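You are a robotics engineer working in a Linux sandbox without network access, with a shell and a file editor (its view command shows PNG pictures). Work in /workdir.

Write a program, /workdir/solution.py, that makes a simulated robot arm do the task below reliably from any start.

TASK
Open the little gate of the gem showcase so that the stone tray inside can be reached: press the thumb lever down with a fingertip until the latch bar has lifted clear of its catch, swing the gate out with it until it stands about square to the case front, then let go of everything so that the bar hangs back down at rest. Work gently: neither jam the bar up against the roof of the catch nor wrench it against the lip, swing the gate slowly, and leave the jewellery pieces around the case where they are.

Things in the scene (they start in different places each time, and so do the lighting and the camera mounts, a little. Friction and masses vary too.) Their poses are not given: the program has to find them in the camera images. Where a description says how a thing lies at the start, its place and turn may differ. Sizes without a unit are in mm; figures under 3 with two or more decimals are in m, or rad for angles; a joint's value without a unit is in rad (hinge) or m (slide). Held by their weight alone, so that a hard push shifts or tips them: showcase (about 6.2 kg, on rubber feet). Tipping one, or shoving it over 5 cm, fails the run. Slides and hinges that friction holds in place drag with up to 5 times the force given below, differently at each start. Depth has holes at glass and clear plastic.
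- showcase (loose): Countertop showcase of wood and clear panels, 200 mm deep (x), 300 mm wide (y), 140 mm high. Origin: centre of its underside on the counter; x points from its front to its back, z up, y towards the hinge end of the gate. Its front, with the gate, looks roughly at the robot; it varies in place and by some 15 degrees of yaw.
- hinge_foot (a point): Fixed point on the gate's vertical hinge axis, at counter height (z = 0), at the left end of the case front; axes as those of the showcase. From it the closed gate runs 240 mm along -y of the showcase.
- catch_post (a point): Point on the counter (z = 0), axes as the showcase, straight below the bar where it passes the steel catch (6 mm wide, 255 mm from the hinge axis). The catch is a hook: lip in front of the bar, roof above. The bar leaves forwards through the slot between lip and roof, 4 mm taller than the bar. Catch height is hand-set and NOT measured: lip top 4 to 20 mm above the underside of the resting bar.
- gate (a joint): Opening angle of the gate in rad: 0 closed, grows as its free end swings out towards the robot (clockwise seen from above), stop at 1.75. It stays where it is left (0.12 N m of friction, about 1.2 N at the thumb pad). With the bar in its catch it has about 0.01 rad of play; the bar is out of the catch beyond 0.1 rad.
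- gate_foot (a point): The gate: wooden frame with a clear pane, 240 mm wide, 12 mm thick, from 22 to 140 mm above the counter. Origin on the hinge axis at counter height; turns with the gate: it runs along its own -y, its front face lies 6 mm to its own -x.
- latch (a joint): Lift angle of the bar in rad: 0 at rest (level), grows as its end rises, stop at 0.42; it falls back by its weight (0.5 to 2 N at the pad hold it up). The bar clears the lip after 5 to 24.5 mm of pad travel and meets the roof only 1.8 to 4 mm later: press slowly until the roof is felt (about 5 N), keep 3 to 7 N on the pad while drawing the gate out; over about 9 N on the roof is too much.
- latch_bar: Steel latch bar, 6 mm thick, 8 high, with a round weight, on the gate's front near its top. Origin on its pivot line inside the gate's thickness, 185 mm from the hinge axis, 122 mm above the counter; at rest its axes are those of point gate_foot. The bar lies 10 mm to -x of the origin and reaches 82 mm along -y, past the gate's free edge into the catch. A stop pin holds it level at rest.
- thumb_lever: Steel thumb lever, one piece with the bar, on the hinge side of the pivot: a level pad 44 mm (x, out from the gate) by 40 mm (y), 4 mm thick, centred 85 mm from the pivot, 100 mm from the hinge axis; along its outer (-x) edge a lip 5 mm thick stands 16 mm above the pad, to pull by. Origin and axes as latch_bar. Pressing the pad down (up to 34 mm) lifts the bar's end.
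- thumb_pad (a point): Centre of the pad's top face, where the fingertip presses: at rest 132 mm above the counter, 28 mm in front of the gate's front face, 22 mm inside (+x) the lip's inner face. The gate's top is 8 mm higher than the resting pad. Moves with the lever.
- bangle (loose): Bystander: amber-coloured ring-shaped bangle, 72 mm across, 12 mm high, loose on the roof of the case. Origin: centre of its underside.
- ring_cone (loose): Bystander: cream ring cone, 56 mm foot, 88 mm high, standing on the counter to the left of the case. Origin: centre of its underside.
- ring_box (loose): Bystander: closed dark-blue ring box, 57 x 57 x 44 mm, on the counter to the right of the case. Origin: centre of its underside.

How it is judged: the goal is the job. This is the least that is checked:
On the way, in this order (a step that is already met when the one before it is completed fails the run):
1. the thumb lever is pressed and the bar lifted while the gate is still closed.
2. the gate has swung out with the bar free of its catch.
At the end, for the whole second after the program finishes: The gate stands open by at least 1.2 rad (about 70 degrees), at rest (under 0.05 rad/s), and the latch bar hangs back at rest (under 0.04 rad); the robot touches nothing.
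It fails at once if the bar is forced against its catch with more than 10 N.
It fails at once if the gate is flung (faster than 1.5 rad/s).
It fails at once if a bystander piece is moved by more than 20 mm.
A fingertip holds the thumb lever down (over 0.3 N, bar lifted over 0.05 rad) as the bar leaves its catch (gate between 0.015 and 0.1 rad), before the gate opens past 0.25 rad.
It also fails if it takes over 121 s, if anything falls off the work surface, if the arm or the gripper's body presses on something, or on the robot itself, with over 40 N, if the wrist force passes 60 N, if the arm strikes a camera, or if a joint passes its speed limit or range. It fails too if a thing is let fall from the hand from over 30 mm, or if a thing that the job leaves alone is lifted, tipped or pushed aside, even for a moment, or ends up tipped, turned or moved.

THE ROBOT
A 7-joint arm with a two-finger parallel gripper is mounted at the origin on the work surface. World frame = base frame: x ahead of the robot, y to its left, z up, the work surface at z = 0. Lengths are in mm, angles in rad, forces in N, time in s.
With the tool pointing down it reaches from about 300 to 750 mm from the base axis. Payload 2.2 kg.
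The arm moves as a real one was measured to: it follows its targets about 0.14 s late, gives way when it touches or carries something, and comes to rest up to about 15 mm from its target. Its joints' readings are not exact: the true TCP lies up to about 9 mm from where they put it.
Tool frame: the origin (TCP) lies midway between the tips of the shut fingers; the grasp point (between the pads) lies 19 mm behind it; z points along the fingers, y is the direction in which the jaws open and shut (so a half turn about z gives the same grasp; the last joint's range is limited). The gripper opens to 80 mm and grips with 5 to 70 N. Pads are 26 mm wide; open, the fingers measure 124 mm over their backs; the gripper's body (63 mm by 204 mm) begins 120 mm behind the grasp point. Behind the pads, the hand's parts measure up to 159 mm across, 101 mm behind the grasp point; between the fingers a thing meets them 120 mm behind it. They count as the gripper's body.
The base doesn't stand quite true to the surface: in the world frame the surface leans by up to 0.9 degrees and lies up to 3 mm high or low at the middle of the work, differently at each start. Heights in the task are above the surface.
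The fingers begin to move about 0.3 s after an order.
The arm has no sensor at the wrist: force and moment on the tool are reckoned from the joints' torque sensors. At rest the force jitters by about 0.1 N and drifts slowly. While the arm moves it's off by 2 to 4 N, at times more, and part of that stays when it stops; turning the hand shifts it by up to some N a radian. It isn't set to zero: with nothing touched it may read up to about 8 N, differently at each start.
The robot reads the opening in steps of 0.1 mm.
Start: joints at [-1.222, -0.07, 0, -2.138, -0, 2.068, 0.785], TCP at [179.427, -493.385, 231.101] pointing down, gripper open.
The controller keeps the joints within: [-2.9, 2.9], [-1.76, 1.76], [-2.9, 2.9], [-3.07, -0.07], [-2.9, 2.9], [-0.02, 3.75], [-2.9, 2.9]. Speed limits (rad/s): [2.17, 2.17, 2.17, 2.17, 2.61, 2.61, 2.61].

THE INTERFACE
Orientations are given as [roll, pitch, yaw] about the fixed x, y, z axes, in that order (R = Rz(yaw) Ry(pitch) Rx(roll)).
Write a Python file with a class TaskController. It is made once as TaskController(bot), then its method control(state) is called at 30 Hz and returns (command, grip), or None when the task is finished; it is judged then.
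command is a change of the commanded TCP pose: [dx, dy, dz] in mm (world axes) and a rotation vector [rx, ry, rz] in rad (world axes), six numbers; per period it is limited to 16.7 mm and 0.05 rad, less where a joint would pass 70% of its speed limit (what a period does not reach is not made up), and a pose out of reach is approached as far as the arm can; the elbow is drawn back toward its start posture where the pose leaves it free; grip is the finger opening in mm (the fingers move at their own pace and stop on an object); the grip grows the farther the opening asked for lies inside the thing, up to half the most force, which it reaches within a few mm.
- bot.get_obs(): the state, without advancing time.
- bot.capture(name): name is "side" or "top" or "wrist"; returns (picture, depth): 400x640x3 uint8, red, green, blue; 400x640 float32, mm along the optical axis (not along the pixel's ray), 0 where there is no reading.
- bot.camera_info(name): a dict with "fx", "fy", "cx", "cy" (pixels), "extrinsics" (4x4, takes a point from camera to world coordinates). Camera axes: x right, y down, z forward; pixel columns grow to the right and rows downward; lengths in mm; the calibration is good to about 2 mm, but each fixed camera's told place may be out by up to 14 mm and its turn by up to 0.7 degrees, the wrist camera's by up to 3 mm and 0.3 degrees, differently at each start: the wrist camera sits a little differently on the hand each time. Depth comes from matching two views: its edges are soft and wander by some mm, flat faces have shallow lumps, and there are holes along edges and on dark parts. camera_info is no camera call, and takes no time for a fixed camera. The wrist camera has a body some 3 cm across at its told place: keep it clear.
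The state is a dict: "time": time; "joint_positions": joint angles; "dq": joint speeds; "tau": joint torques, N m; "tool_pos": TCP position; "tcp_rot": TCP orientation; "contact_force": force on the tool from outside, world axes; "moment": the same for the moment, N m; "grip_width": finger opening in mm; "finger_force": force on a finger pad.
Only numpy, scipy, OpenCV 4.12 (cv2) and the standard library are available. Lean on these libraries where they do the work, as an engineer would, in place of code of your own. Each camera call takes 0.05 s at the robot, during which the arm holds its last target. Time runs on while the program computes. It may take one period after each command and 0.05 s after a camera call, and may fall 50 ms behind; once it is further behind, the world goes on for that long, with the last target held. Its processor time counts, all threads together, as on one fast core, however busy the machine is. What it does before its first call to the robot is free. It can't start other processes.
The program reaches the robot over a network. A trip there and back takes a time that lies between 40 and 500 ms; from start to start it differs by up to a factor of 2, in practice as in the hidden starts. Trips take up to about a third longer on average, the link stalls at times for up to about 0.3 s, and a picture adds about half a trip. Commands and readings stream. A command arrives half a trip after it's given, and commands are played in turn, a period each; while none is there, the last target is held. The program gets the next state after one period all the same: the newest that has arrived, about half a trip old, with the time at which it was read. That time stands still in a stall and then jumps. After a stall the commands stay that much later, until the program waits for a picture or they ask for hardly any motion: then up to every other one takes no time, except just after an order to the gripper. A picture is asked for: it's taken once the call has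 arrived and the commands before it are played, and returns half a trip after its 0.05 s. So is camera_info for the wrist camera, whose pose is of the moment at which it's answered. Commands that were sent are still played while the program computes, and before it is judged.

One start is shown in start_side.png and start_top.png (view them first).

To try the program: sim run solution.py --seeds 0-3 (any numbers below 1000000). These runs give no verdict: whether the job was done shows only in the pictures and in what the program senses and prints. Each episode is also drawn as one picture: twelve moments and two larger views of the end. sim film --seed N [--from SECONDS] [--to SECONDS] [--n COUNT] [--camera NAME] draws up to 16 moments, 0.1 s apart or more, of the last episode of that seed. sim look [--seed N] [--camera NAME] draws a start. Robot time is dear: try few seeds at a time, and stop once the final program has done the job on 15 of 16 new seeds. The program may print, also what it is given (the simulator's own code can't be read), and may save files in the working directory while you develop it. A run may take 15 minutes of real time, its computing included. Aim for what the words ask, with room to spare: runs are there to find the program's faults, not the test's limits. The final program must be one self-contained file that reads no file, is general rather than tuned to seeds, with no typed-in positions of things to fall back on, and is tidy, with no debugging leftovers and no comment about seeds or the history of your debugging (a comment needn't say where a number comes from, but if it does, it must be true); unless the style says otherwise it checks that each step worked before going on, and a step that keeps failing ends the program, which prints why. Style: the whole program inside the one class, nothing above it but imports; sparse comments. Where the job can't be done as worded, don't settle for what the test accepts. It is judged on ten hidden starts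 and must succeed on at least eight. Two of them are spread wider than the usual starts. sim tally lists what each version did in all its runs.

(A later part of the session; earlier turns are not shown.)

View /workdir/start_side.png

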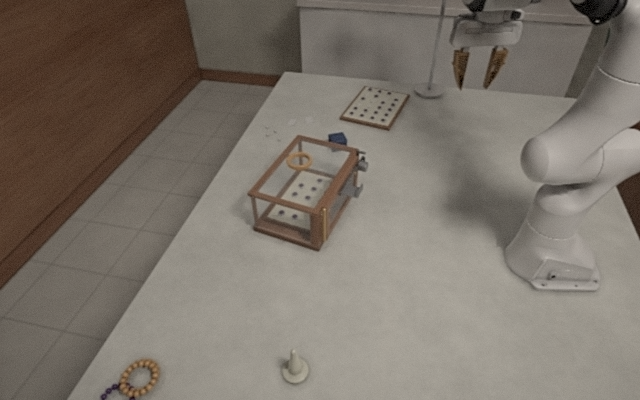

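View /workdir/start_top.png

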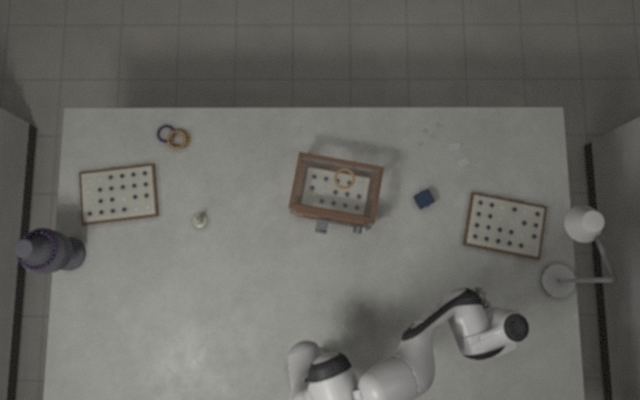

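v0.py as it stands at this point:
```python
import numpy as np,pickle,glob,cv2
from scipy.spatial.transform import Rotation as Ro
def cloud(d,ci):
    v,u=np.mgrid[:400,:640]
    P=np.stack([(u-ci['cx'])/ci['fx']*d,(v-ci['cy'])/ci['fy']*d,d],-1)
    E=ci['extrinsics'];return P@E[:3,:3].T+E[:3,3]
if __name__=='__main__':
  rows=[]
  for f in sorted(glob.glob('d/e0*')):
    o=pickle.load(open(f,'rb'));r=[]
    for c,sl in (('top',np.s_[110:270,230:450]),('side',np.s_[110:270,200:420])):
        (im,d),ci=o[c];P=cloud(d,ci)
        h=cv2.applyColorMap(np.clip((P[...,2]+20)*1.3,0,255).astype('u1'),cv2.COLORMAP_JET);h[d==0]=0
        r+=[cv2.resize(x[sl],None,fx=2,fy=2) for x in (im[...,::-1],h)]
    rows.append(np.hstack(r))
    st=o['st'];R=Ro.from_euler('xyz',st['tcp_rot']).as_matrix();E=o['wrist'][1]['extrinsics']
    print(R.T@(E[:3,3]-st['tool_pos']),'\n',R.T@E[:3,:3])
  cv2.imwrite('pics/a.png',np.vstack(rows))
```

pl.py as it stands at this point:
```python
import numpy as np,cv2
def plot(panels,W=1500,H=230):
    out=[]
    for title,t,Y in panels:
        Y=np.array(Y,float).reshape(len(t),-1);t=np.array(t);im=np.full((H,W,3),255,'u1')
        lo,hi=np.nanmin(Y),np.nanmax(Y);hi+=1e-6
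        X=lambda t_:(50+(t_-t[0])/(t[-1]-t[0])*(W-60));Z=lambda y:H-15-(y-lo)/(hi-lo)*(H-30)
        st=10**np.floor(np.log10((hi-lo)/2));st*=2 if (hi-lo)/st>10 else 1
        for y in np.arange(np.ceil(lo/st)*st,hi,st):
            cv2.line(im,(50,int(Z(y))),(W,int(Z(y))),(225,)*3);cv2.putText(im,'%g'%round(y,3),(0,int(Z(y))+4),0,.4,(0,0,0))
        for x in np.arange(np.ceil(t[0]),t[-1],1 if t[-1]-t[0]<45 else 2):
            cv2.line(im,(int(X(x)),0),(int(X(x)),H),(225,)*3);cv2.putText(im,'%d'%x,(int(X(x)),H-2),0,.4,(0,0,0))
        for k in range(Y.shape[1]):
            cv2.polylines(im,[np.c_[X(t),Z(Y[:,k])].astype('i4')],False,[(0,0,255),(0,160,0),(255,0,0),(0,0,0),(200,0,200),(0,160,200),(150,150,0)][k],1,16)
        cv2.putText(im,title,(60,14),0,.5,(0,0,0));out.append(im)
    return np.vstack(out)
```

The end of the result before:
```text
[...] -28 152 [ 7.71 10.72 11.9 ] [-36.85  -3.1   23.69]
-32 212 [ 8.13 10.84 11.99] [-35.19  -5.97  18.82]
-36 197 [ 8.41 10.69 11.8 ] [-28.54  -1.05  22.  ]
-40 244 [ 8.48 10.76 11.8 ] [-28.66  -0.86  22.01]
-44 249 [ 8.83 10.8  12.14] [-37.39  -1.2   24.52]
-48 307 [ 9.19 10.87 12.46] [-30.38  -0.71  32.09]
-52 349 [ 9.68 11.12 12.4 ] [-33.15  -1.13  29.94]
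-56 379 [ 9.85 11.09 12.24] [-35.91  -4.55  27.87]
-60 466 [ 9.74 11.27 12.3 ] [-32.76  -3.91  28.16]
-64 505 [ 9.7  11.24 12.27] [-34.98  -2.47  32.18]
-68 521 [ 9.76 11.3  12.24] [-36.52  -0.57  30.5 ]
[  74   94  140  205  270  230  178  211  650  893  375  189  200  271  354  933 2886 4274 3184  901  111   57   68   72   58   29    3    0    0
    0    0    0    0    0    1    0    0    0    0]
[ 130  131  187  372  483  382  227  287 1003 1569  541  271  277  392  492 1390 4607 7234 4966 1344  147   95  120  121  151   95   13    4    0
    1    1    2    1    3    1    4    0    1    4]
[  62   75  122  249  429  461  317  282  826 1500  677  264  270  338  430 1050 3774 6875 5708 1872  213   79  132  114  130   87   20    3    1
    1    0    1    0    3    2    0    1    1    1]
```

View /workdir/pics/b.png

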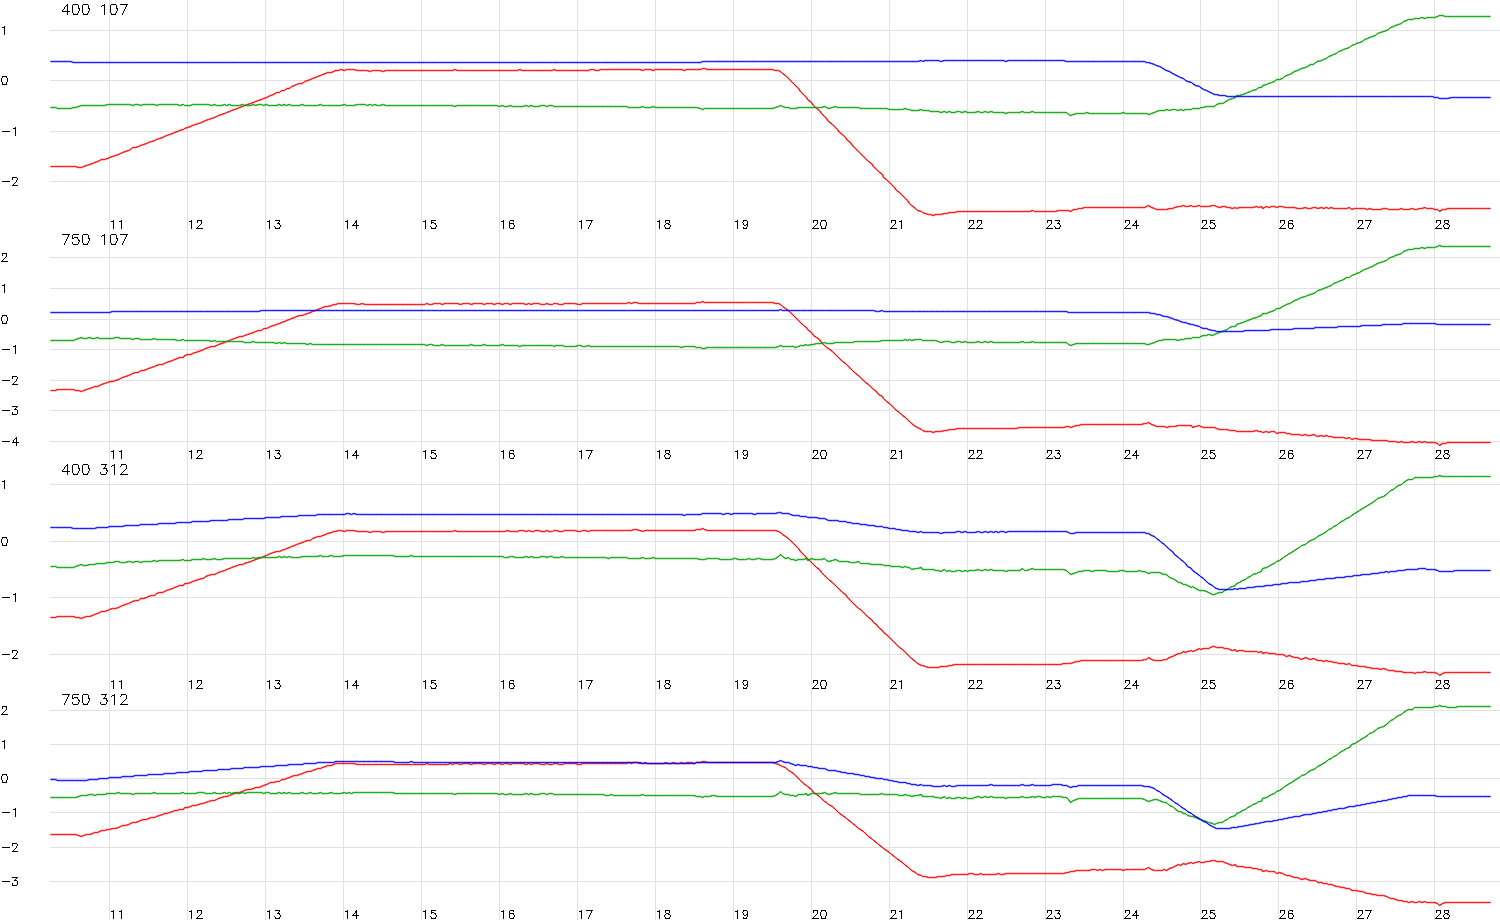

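```bash
cd /workdir; cat > solution.py <<'E'
import cv2
import numpy as np
from scipy.spatial.transform import Rotation
from scipy.stats import theilslopes


class TaskController:
    """Opens the showcase gate with the tip of the shut fingers.

    The force reading is too noisy for the latch, so forces are set through the arm's
    own springs: target = pose + compliance * (joint friction + wanted force), with the
    friction measured in free air just above the pad.
    """

    DT = 1 / 30
    UP = np.array([0.0, 0.0, 1.0])

    # Arm: modified DH rows (a, d, alpha) in m and rad, and the springs of its servo.
    LINKS = ((0, 0.333, 0), (0, 0, -np.pi / 2), (0, 0.316, np.pi / 2), (0.0825, 0, np.pi / 2),
             (-0.0825, 0.384, -np.pi / 2), (0, 0, np.pi / 2), (0.088, 0, np.pi / 2))
    FLANGE, TCP = 0.107, 0.3123
    JOINT_SPRINGS = np.diag([40.0, 30, 50, 25, 35, 25, 10])
    FLANGE_SPRINGS = np.diag([400.0, 400, 400, 15, 15, 15])
    MAX_WRIST_TURN = 2.65

    # Gate frame in mm: origin on the hinge axis at the height of the resting pad.
    PAD_HEIGHT, GATE_HEIGHT = 132.0, 140.0
    PAD = np.array([-34.0, -100.0, 0.0])
    GATE_FACE_X = -6.0
    PAD_FROM_CASE_CENTRE = np.array([-142.0, 20.0, 0.0])
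    TIP_ON_PAD = np.array([-35.0, -102.0, 0.0])
    TIP_AT_LIP_X = -44.0

    PRESS_FORCES = (4.5, 5.7)
    MAX_PULL = 17.0
    MAX_SENSED_FORCE = 28.0
    CLEAR_ANGLE, GOAL_ANGLE, ENOUGH_ANGLE = 0.2, 1.55, 1.35
    LAST_START_TIME = 68.0

    class StepFailed(Exception):
        pass

    def __init__(self, bot):
        self.bot = bot
        self.steps = self.run()
        self.state = None
        self.track = []
        self.target_pos = self.target_rot = None
        self.hinge = self.closed_yaw = None
        self.force_zero = np.zeros(3)

    def control(self, state):
        self.state = state
        self.pos = np.array(state["tool_pos"], float)
        self.rot = Rotation.from_euler("xyz", state["tcp_rot"])
        self.track.append((state["time"], self.pos))
        if self.target_pos is None:
            self.target_pos, self.target_rot = self.pos, self.rot
        try:
            return next(self.steps), 0.0
        except StopIteration:
            return None
        except self.StepFailed as why:
            print(f"Giving up: {why}")
            return None

    # ---- the job ----

    def run(self):
        pad, yaw = self.find_case()
        yield from self.move((self.pos + pad) / 2 + [60, -40, 90], yaw / 2 - 0.6, 220)
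        pad, yaw = yield from self.survey(pad, yaw)
        pad, self.closed_yaw = yield from self.survey(pad, yaw)
        self.hinge = pad - self.turn(self.closed_yaw).apply(self.PAD)

        angle = 0.0
        for force in self.PRESS_FORCES:
            if self.state["time"] > self.LAST_START_TIME:
                break
            try:
                yield from self.open_gate(angle, force)
            except self.StepFailed as why:
                print(f"Attempt failed: {why}")
            angle = max(self.tip_angle(), 0.0)
            yield from self.let_go(angle)
            _, yaw = yield from self.survey(self.on_gate(self.PAD, angle), self.closed_yaw - angle)
            angle = self.closed_yaw - yaw
            if angle >= self.ENOUGH_ANGLE:
                print(f"Gate open by {angle:.2f} rad, lever at rest.")
                return
        raise self.StepFailed(f"the gate is open by only {angle:.2f} rad")

    def open_gate(self, angle, force):
        pull_friction, down_friction = yield from self.approach(angle)
        latched = angle < self.CLEAR_ANGLE
        held = yield from self.press(down_friction, force, latched)
        if latched:
            yield from self.draw(held, down_friction, pull_friction, force)
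        yield from self.swing()

    def approach(self, angle):
        """Rehearses the pull in the air, then comes down to just above the pad."""
        yaw = self.tool_yaw(angle)
        spot = self.on_gate(self.TIP_ON_PAD, angle)
        out = self.outward(angle)
        yield from self.move(spot - 30 * out + 85 * self.UP, yaw, 80)
        yield from self.move(spot + 8 * out + 85 * self.UP, yaw, 20)
        yield from self.settle()
        pull_friction = self.spring_torque()

        while (height := self.pos[2] - spot[2]) > 12:
            miss = (spot - self.pos) * [1, 1, 0]
            if height < 26 and np.linalg.norm(miss) > 5:
                raise self.StepFailed("the fingertip did not line up with the pad")
            speed = np.clip(0.5 * (height - 10), 4, 16)
            yield self.command(self.target_pos + (0.7 * miss - speed * self.UP) * self.DT)
            if self.target_pos[2] < spot[2] - 15:
                raise self.StepFailed("the fingertip was stopped above the pad")
        yield from self.settle()
        self.force_zero = np.array(self.state["contact_force"])
        return pull_friction, self.spring_torque()

    def press(self, friction, force, latched):
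        """Lowers the pad, never harder than force, until the roof stops it."""
        start, rot = self.pos, self.rot
        goal_z, full_since = start[2], None
        while True:
            give = self.give()
            reach = force * give[2, 2]
            goal_z = max(goal_z - 3.0 * self.DT, self.pos[2] - reach)
            load = (self.pos[2] - goal_z) / give[2, 2]
            here = np.array([start[0], start[1], self.pos[2]])
            yield self.exert(here, rot, friction, -load * self.UP)
            self.check_force()

            travel = self.hinge[2] - self.pos[2]
            if not latched and travel > 14:
                break
            if travel > 38:
                raise self.StepFailed("nothing stopped the fingertip")
            if load < 0.95 * force:
                full_since = None
            elif full_since is None:
                full_since = self.state["time"]
            elif self.state["time"] - full_since > 1.2 and self.is_still(0.8, 0.25):
                break
        if travel < 2:
            raise self.StepFailed("the lever did not go down")
        return here, rot

    def draw(self, held, down_friction, pull_friction, force):
        """Pulls the bar out through the slot while the pad stays pressed."""
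        start, rot = held
        for share in np.linspace(0, 1, 30):
            friction = down_friction + share * (pull_friction - down_friction)
            yield self.exert(start, rot, friction, -force * self.UP)

        first = self.bearing(start)
        arm = np.linalg.norm((start - self.hinge)[:2])
        goal, full_since = 0.0, None
        deadline = self.state["time"] + 25
        while self.tip_angle() < self.CLEAR_ANGLE:
            swung = self.bearing(self.pos) - first
            here = self.hinge + self.turn(-swung).apply(start - self.hinge)
            here[2] = max(self.pos[2], start[2] - 1)
            out = self.outward(max(self.tip_angle(), 0.0))
            give = out @ self.give()[:3] @ out
            goal = min(goal + 4.0 * self.DT, swung * arm + self.MAX_PULL * give)
            pull = (goal - swung * arm) / give
            yield self.exert(here, rot, pull_friction, pull * out - force * self.UP)
            self.check_force()

            if pull < 0.95 * self.MAX_PULL:
                full_since = None
            elif full_since is None:
                full_since = self.state["time"]
            stuck = full_since and self.state["time"] - full_since > 1.2 and self.is_still(0.8, 0.4)
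            if stuck or self.state["time"] > deadline:
                raise self.StepFailed("the bar did not come out of its catch")

    def swing(self):
        """Leads the gate round by the lip, keeping the tip's height and radius."""
        radius = np.hypot(self.TIP_AT_LIP_X, self.TIP_ON_PAD[1])
        height = np.clip(self.pos[2], self.hinge[2] - 26, self.hinge[2] - 12)
        rate = 0.04
        deadline = self.state["time"] + 25
        while (angle := self.tip_angle()) < self.GOAL_ANGLE - 0.02:
            rate = min(rate + 0.1 * self.DT, np.clip(0.6 * (self.GOAL_ANGLE - angle), 0.04, 0.17))
            spoke = (self.pos - self.hinge) * [1, 1, 0]
            miss = spoke * (radius / np.linalg.norm(spoke) - 1) + (height - self.pos[2]) * self.UP
            pos = self.hinge + self.turn(-rate * self.DT).apply(self.target_pos - self.hinge)
            twist = self.tool_yaw(angle) - self.target_rot.as_euler("xyz")[2]
            twist = np.clip(2 * twist, -0.25, 0.25) * self.DT
            yield self.command(pos + 0.6 * miss * self.DT, self.turn(twist) * self.target_rot)
            self.check_force()
            if self.bearing(pos) - self.bearing(self.pos) > 0.6 or self.state["time"] > deadline:
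                raise self.StepFailed("the gate does not follow")
        yield from self.settle()

    def let_go(self, angle):
        """Takes the pull off the lip, then rises so that the bar sinks back slowly."""
        out = self.outward(angle)
        yield from self.move(self.target_pos - (out @ (self.target_pos - self.pos) + 2) * out, None, 15)
        x, y, z = self.target_pos
        clear = self.hinge[2] + 40
        if z < clear:
            yield from self.move([x, y, clear], None, 20)
        yield from self.move([x, y, clear + 45], None, 60)

    # ---- seeing ----

    def points(self, camera):
        """World points of one depth picture, and their heights above the counter."""
        _, depth = self.bot.capture(camera)
        info = self.bot.camera_info(camera)
        v, u = np.nonzero(depth > 0)
        d = depth[v, u]
        rays = np.column_stack([(u - info["cx"]) / info["fx"] * d, (v - info["cy"]) / info["fy"] * d, d])
        pose = np.asarray(info["extrinsics"])
        cloud = rays @ pose[:3, :3].T + pose[:3, 3]
        cloud = cloud[(cloud[:, 0] > 200) & (cloud[:, 0] < 1000) & (abs(cloud[:, 1]) < 600)]
        low = cloud[abs(cloud[:, 2]) < 50][::15]
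        if len(low) < 200:
            return cloud[:0], np.zeros(0)
        plane = np.array([0, 0, np.median(low[:, 2])])
        for band in (20, 8, 5):
            flat = low[abs(low[:, 2] - low[:, :2] @ plane[:2] - plane[2]) < band]
            plane = np.linalg.lstsq(np.column_stack([flat[:, :2], np.ones(len(flat))]), flat[:, 2], rcond=None)[0]
        return cloud, cloud[:, 2] - cloud[:, :2] @ plane[:2] - plane[2]

    @staticmethod
    def raster(xy, corner, cell, shape):
        index = np.floor((xy - corner) / cell).astype(int)
        index = index[((index >= 0) & (index < shape)).all(axis=1)]
        grid = np.zeros(shape, np.uint8)
        grid[index[:, 0], index[:, 1]] = 1
        return grid

    def find_case(self):
        """Rough pad position and case yaw, from the top frame of the case."""
        corner, cell, half = np.array([200.0, -600.0]), 5.0, 44
        x, y = np.mgrid[-half:half + 1, -half:half + 1] * cell
        for camera in ("top", "side", "top"):
            cloud, height = self.points(camera)
            rim = cloud[abs(height - self.GATE_HEIGHT + 5) < 25]
            grid = self.raster(rim[:, :2], corner, cell, (180, 240)).astype(np.float32)
            found = []
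            for yaw in np.radians(np.arange(-40, 41, 2.5)):
                u, v = x * np.cos(yaw) + y * np.sin(yaw), y * np.cos(yaw) - x * np.sin(yaw)
                outside = np.maximum(abs(u + 6) - 106, abs(v) - 150)
                frame = (outside < 0) & ((outside > -15) | (u < -82))
                pattern = (frame - 0.4 * ((outside > 5) & (outside < 35))) / frame.sum()
                score = cv2.matchTemplate(grid, pattern.astype(np.float32), cv2.TM_CCORR)
                _, best, _, (col, row) = cv2.minMaxLoc(score)
                found.append((best, yaw, row, col))
            best, yaw, row, col = max(found)
            if best > 0.3:
                centre = corner + (np.array([row, col]) + half + 0.5) * cell
                return np.append(centre, self.PAD_HEIGHT) + self.turn(yaw).apply(self.PAD_FROM_CASE_CENTRE), yaw
        raise self.StepFailed("the showcase was not found")

    def survey(self, pad, yaw):
        """Looks at the gate from above; returns the resting pad's centre and the gate's yaw."""
        tool_yaw = yaw if self.hinge is None else self.tool_yaw(self.closed_yaw - yaw)
        for offset in ([-35, 0, 90], [-55, -15, 110], [-25, 15, 120]):
            yield from self.move(pad + self.turn(yaw).apply(offset), tool_yaw, 200)
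            yield from self.settle()
            found = self.measure_gate(*self.points("wrist"), pad, yaw)
            if found:
                return found
        raise self.StepFailed("the thumb pad was not seen at rest")

    def measure_gate(self, cloud, height, pad, yaw):
        near = abs(height - self.GATE_HEIGHT) < 12
        cloud, height = cloud[near], height[near]
        local = self.turn(-yaw).apply(cloud - pad).reshape(-1, 3)

        level = local[abs(height - self.PAD_HEIGHT) < 2.5]
        corner, cell, size = np.array([-90.0, -90.0]), 1.5, 120
        grid = self.raster(level[:, :2], corner, cell, (size, size))
        grid = cv2.morphologyEx(grid, cv2.MORPH_CLOSE, np.ones((3, 3), np.uint8))
        grid = cv2.morphologyEx(grid, cv2.MORPH_OPEN, np.ones((11, 11), np.uint8))
        count, _, stats, centres = cv2.connectedComponentsWithStats(grid)
        if count < 2:
            return None
        blob = 1 + np.argmax(stats[1:, cv2.CC_STAT_AREA])
        if not 1000 < stats[blob, cv2.CC_STAT_AREA] * cell ** 2 < 2400:
            return None
        centre = corner + (centres[blob][::-1] + 0.5) * cell
        pad_z = np.median(level[(abs(level[:, :2] - centre) < 12).all(axis=1), 2])

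        top = local[abs(local[:, 2] - pad_z - (self.GATE_HEIGHT - self.PAD_HEIGHT)) < 3, :2] - centre
        top = top[(top[:, 0] > 5) & (top[:, 0] < 65)]
        edge = []
        for y in [*range(-95, -24, 5), *range(25, 91, 5)]:
            strip = np.sort(top[abs(top[:, 1] - y) < 2.5, 0])
            if len(strip) > 12:
                edge.append((strip[2], y))
        if len(edge) < 16:
            return None
        x, y = np.array(edge).T
        slope, gap = theilslopes(x, y, method="joint")[:2]
        face_gap = self.GATE_FACE_X - self.PAD[0]
        if np.median(abs(x - gap - slope * y)) > 2 or abs(gap - face_gap) > 7:
            return None
        true_yaw = yaw - np.arctan(slope)
        centre = pad + self.turn(yaw).apply([*centre, pad_z])
        return centre + self.turn(true_yaw).apply([gap - face_gap, 0, 0]), true_yaw

    # ---- gate geometry ----

    @staticmethod
    def turn(yaw):
        return Rotation.from_rotvec([0, 0, yaw])

    def on_gate(self, point, angle):
        return self.hinge + self.turn(self.closed_yaw - angle).apply(point)

    def outward(self, angle):
        return self.turn(self.closed_yaw - angle).apply([-1, 0, 0])

    def bearing(self, point):
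        """Angle of a point about the hinge, from the closed gate, in the opening sense."""
        x, y, _ = self.turn(-self.closed_yaw).apply(point - self.hinge)
        return np.arctan2(-x, -y)

    def tip_angle(self):
        """Gate angle, given that the fingertip lies against the lip."""
        radius = np.linalg.norm((self.pos - self.hinge)[:2])
        return self.bearing(self.pos) - np.arcsin(min(-self.TIP_AT_LIP_X / radius, 1.0))

    def tool_yaw(self, angle):
        """The hand turns with the gate as far as the last joint has room."""
        x, y, _ = self.on_gate(self.PAD, self.GOAL_ANGLE)
        room = self.MAX_WRIST_TURN - np.pi / 4 - np.arctan2(y, x) + self.closed_yaw
        return self.closed_yaw - angle * min(1.0, room / self.GOAL_ANGLE)

    # ---- the arm as a spring ----

    def arm_model(self):
        """TCP Jacobian (m, rad), and target offset (m, rad) per joint torque."""
        frame, axes, origins = np.eye(4), [], []
        for (a, d, alpha), q in zip(self.LINKS, self.state["joint_positions"]):
            c, s, ca, sa = np.cos(q), np.sin(q), np.cos(alpha), np.sin(alpha)
            frame = frame @ [[c, -s, 0, a], [s * ca, c * ca, -sa, -sa * d], [s * sa, c * sa, ca, ca * d], [0, 0, 0, 1]]
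            axes.append(frame[:3, 2])
            origins.append(frame[:3, 3])
        axes, origins = np.array(axes), np.array(origins)
        flange, tcp = (np.hstack([np.cross(axes, origins[-1] + length * axes[-1] - origins), axes]).T
                       for length in (self.FLANGE, self.TCP))
        return tcp, tcp @ np.linalg.inv(flange.T @ self.FLANGE_SPRINGS @ flange + self.JOINT_SPRINGS)

    def give(self):
        """Displacement of the TCP in mm per N."""
        jacobian, compliance = self.arm_model()
        return 1000 * compliance[:3] @ jacobian[:3].T

    def spring_torque(self):
        """Joint torques of the servo's springs; at rest in free air they equal the friction."""
        jacobian, compliance = self.arm_model()
        lag = np.append((self.target_pos - self.pos) / 1000, (self.target_rot * self.rot.inv()).as_rotvec())
        return jacobian.T @ np.linalg.solve(compliance @ jacobian.T, lag)

    def exert(self, pos, rot, friction, force):
        """Command that makes the tool, standing at (pos, rot), push with the given force."""
        jacobian, compliance = self.arm_model()
        offset = compliance @ (friction + jacobian[:3].T @ force)
        return self.command(pos + 1000 * offset[:3], Rotation.from_rotvec(offset[3:]) * rot)

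    def check_force(self):
        if np.linalg.norm(self.state["contact_force"] - self.force_zero) > self.MAX_SENSED_FORCE:
            raise self.StepFailed("the fingertip met too much force")

    # ---- moving ----

    def command(self, pos, rot=None):
        rot = self.target_rot if rot is None else rot
        change = np.append(pos - self.target_pos, (rot * self.target_rot.inv()).as_rotvec())
        self.target_pos, self.target_rot = np.array(pos, float), rot
        return change

    def move(self, pos, yaw, speed):
        start, start_rot = self.target_pos, self.target_rot
        rot = start_rot if yaw is None else Rotation.from_euler("xyz", [np.pi, 0, yaw])
        shift, twist = np.asarray(pos) - start, (rot * start_rot.inv()).as_rotvec()
        duration = max(np.linalg.norm(shift) / speed, np.linalg.norm(twist) / 0.6, 0.4)
        for t in np.linspace(0, 1, int(duration / self.DT) + 1)[1:]:
            share = t * t * (3 - 2 * t)
            yield self.command(start + share * shift, Rotation.from_rotvec(share * twist) * start_rot)

    def is_still(self, span, tolerance):
        now = self.state["time"]
        for time, pos in reversed(self.track):
            if np.linalg.norm(pos - self.pos) > tolerance:
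                return False
            if now - time >= span:
                return True
        return False

    def settle(self):
        for tick in range(90):
            if tick > 25 and self.is_still(0.3, 0.2):
                return
            yield np.zeros(6)
E
cat > tail.py <<'E'

import pickle
Base=TaskController
class TaskController(Base):
    def __init__(s,bot):
        super().__init__(bot); s.log=[]; s.tag=''; s.want=np.zeros(3); s.shots=[]; s.marks=[]
        for n in ('approach','press','draw','swing','let_go','survey'): s.wrap(n)
    def wrap(s,n):
        f=getattr(s,n)
        def g(*a):
            s.tag=n; s.want=np.zeros(3); t=s.state['time']
            r=yield from f(*a)
            x=''
            if n=='survey': x='%s %.3f'%(r[0].round(1),r[1])
            elif n=='approach': x='pull %s down %s'%(r[0].round(2),r[1].round(2))
            if s.hinge is not None and n!='survey': x='tip %s ang %.2f '%(s.turn(-s.closed_yaw+max(0,s.tip_angle())).apply(s.pos-s.hinge).round(1),s.tip_angle())+x
            print('%s %.1f-%.1f %s'%(n,t,s.state['time'],x)); return r
        setattr(s,n,g)
    def find_case(s):
        r=super().find_case(); print('coarse',r[0].round(),round(r[1],3),'t',s.bot.get_obs()['time']); return r
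    def measure_gate(s,c,h,p,y):
        r=super().measure_gate(c,h,p,y); k=abs(h-140)<30; s.shots.append((c[k],h[k],p,y,r))
        if r is None: print('measure failed')
        return r
    def exert(s,p,r,f,F):
        s.want=F; return super().exert(p,r,f,F)
    def control(s,st):
        r=super().control(st)
        s.log.append((s.tag,s.target_pos,s.target_rot.as_rotvec(),s.want,s.force_zero,st))
        if r is None:
            i=int(abs(s.log[0][-1]['contact_force'][0])*1e6); print('id',i)
            pickle.dump(dict(log=s.log,shots=s.shots,hinge=s.hinge,yaw=s.closed_yaw),open('/workdir/d/r_%d.pkl'%i,'wb'))
        return r
E
cat > v4.py <<'E'
import sys;from v0 import *;from pl import *
cols=[]
for i in sys.argv[1:]:
    o=pickle.load(open('d/r_%s.pkl'%i,'rb'));L=[l for l in o['log'] if l[0] in('press','draw','swing','let_go')]
    t=[l[-1]['time'] for l in L];R=Ro.from_euler('z',-o['yaw'])
    P=R.apply([l[-1]['tool_pos']-o['hinge'] for l in L]);r=np.hypot(P[:,0],P[:,1]);a=np.arctan2(-P[:,0],-P[:,1])-np.arcsin(44/r)
    F=R.apply([l[-1]['contact_force']-l[4] for l in L]);W=-R.apply([l[3] for l in L])
    cols.append(plot([(i+' z, r-111, arc(clipped)',t,np.c_[P[:,2],r-111,np.minimum(a*100,25)]),('angle, rate',t,np.c_[a,np.r_[[0]*3,(a[3:]-a[:-3])/np.maximum(np.array(t[3:])-t[:-3],.08)]]),('Fz sensed, wanted',t,np.c_[F[:,2],W[:,2]]),('Fx sensed, wanted, Fy',t,np.c_[F[:,0],W[:,0],F[:,1]])],W=950,H=190))
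if len(cols)%2:cols.append(cols[0]*0)
cv2.imwrite('pics/b.png',np.vstack([np.hstack(cols[k:k+2]) for k in range(0,len(cols),2)]))
E
python3 - <<'E'
import pickle,glob,time,numpy as np
from solution import TaskController as T
class B:
    def __init__(s,o):s.o=o
    def capture(s,c):return s.o[c][0]
    def camera_info(s,c):return s.o[c][1]
for f in glob.glob('d/e0*'):
    o=pickle.load(open(f,'rb'));t=time.time();print(f,T(B(o)).find_case(),time.time()-t)
    o['top']=o['side'];print('  side',T(B(o)).find_case())
o=pickle.load(open(glob.glob('d/e1*')[0],'rb'));c=T(B(o));p,y=c.find_case();print(p,y)
for k in range(3):
    o['wrist']=o['w%d'%k];t=time.time();print(c.measure_gate(*c.points('wrist'),p,y),time.time()-t)
E
```

```text
d/e0_419279.pkl (array([554.32535353,  65.86361652, 132.        ]), np.float64(-0.1308996938995747)) 0.06434130668640137
  side (array([559.32535353,  35.86361652, 132.        ]), np.float64(-0.1308996938995747))
d/e0_1588647.pkl (array([468.08630898, -60.72543746, 132.        ]), np.float64(-0.30543261909900765)) 0.046427011489868164
  side (array([450.51491357, -61.42917907, 132.        ]), np.float64(-0.2617993877991494))
d/e0_137155.pkl (array([504.29723802,  -9.95222151, 132.        ]), np.float64(0.08726646259971647)) 0.04983329772949219
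  side (array([504.29723802,  -4.95222151, 132.        ]), np.float64(0.08726646259971647))
d/e0_916574.pkl (array([470.16215176,  30.06621212, 132.        ]), np.float64(0.2617993877991494)) 0.047147512435913086
  side (array([465.16215176,  50.06621212, 132.        ]), np.float64(0.2617993877991494))
[554.32535353  65.86361652 132.        ] -0.1308996938995747
(array([569.16492104,  41.20103944, 135.26830255]), np.float64(-0.1375953601009749)) 0.031252145767211914
(array([568.30361422,  41.82925294, 135.29819614]), np.float64(-0.13190284983421466)) 0.03026270866394043
(array([569.23443281,  41.35738995, 135.41928808]), np.float64(-0.13765717993019821)) 0.02951788902282715
```

```bash
cd /workdir; cat solution.py tail.py > dev.py; sim run dev.py --seeds 0-1 | tee out.txt; python3 v4.py $(awk '$1=="id"{print $2}' out.txt)
```

View /workdir/pics/b.png

```text
seed 0: ran (66.19 s, 0.09 s of it while the program computed)
  peaks (forces smoothed over 0.04 s; joint_speed as a share of its limit): {'wrist_N': 7.28, 'joint_speed': 0.21}
  printed:
    coarse [468. -61. 132.] -0.305 t 0.2917
    survey 1.5-5.9 [461.1 -69.3 138.8] -0.280
    survey 5.9-7.9 [461.5 -69.1 138.8] -0.277
    approach 7.9-19.9 tip [ -35.  -102.    10.1] ang -0.09 pull [ 0.13 -2.55  0.25 -0.41 -0.62 -0.12 -0.15] down [ 0.17  0.28  0.28 -0.48 -0.73  0.38 -0.24]
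    press 19.9-35.6 tip [ -35.6 -102.1  -25.9] ang -0.08 
    draw 35.6-47.3 tip [-44.  -99.9 -31.3] ang 0.20 
    swing 47.3-57.5 tip [ -44.  -108.8  -27.4] ang 1.56 
    let_go 57.5-62.6 tip [ -44.  -101.9   43.4] ang 1.55 
    survey 62.6-64.0 [433.   76.6 139.8] -1.821
    Gate open by 1.54 rad, lever at rest.
    id 1588647
seed 1: ran (65.95 s, 0.07 s of it while the program computed)
  peaks (forces smoothed over 0.04 s; joint_speed as a share of its limit): {'wrist_N': 9.68, 'joint_speed': 0.19}
  printed:
    coarse [554.  66. 132.] -0.131 t 0.2333
    survey 1.8-4.7 [569.2  41.3 135.5] -0.136
    survey 4.7-6.9 [570.2  40.1 135.5] -0.142
    approach 6.9-18.7 tip [ -35.  -102.    10.5] ang -0.09 pull [ 0.26 -2.85  0.25 -0.4  -0.24  0.38 -0.11] down [ 0.28 -0.    0.25 -0.45 -0.28  0.38 -0.2 ]
    press 18.7-31.7 tip [ -35.6 -101.7  -16.3] ang -0.08 
    draw 31.7-45.4 tip [-44.  -98.3 -23.7] ang 0.20 
    swing 45.4-55.7 tip [ -44.  -108.4  -25. ] ang 1.55 
    let_go 55.7-61.0 tip [ -44.  -104.6   54.4] ang 1.54 
    survey 61.0-64.0 [522.2 179.8 135.8] -1.695
    Gate open by 1.55 rad, lever at rest.
    id 419279
seed 0 drawn, picture: /workdir/pics/film_8_0.png
seed 1 drawn, picture: /workdir/pics/film_8_1.png
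2 run
```

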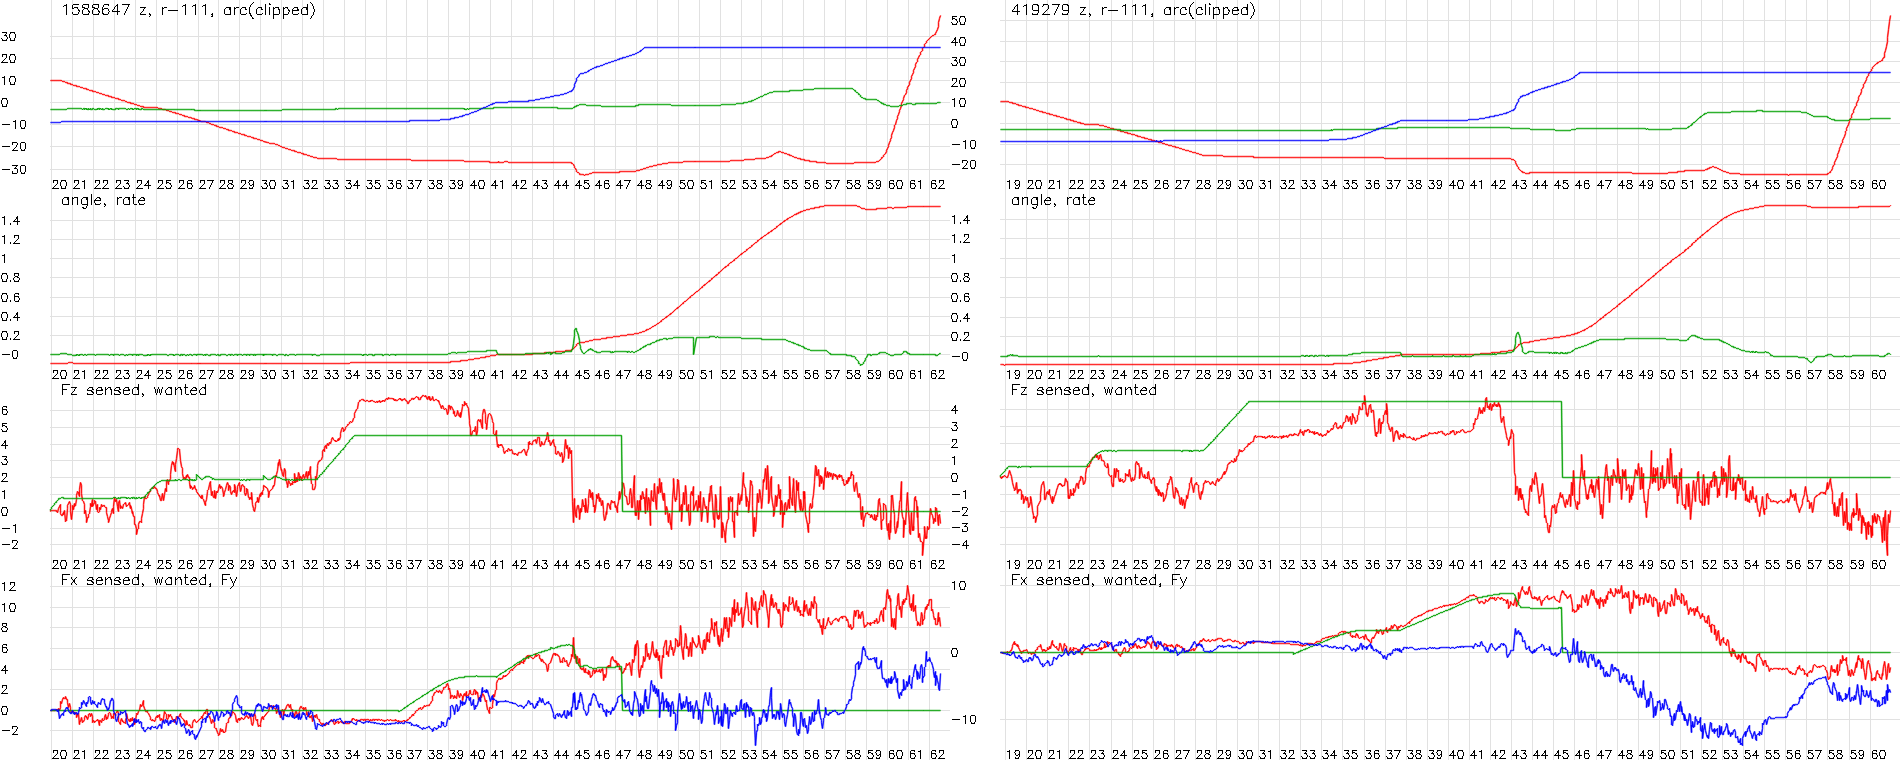

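View /workdir/pics/film_8_0.png

```bash
cd /workdir; sim film --seed 0 --from 24 --to 62 --n 12 --camera wrist
```

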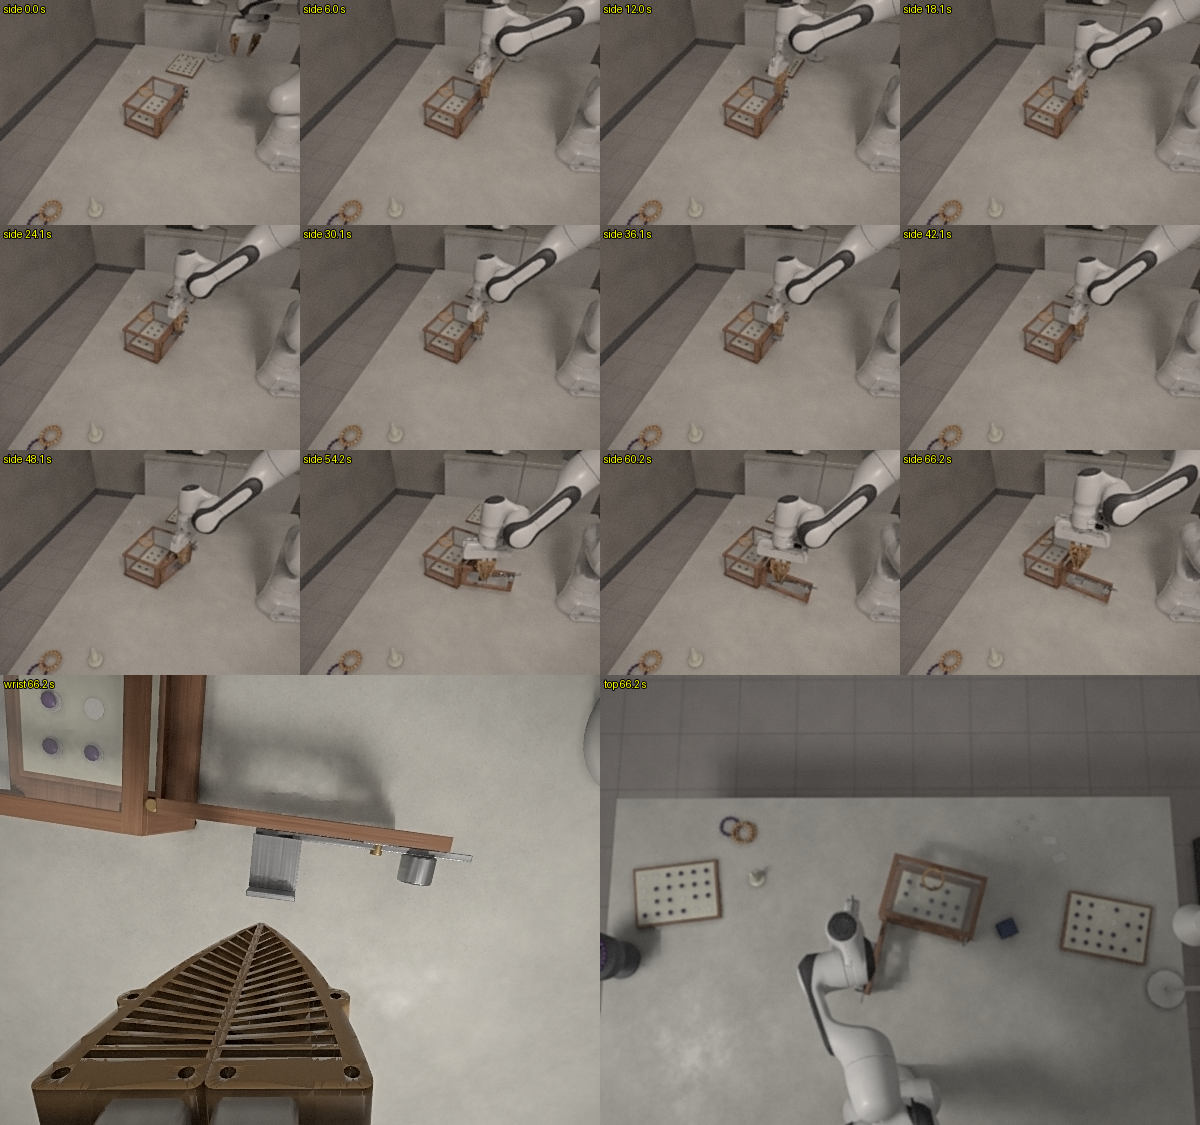

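```text
picture: /workdir/pics/part_0_0.png
```

View /workdir/pics/part_0_0.png

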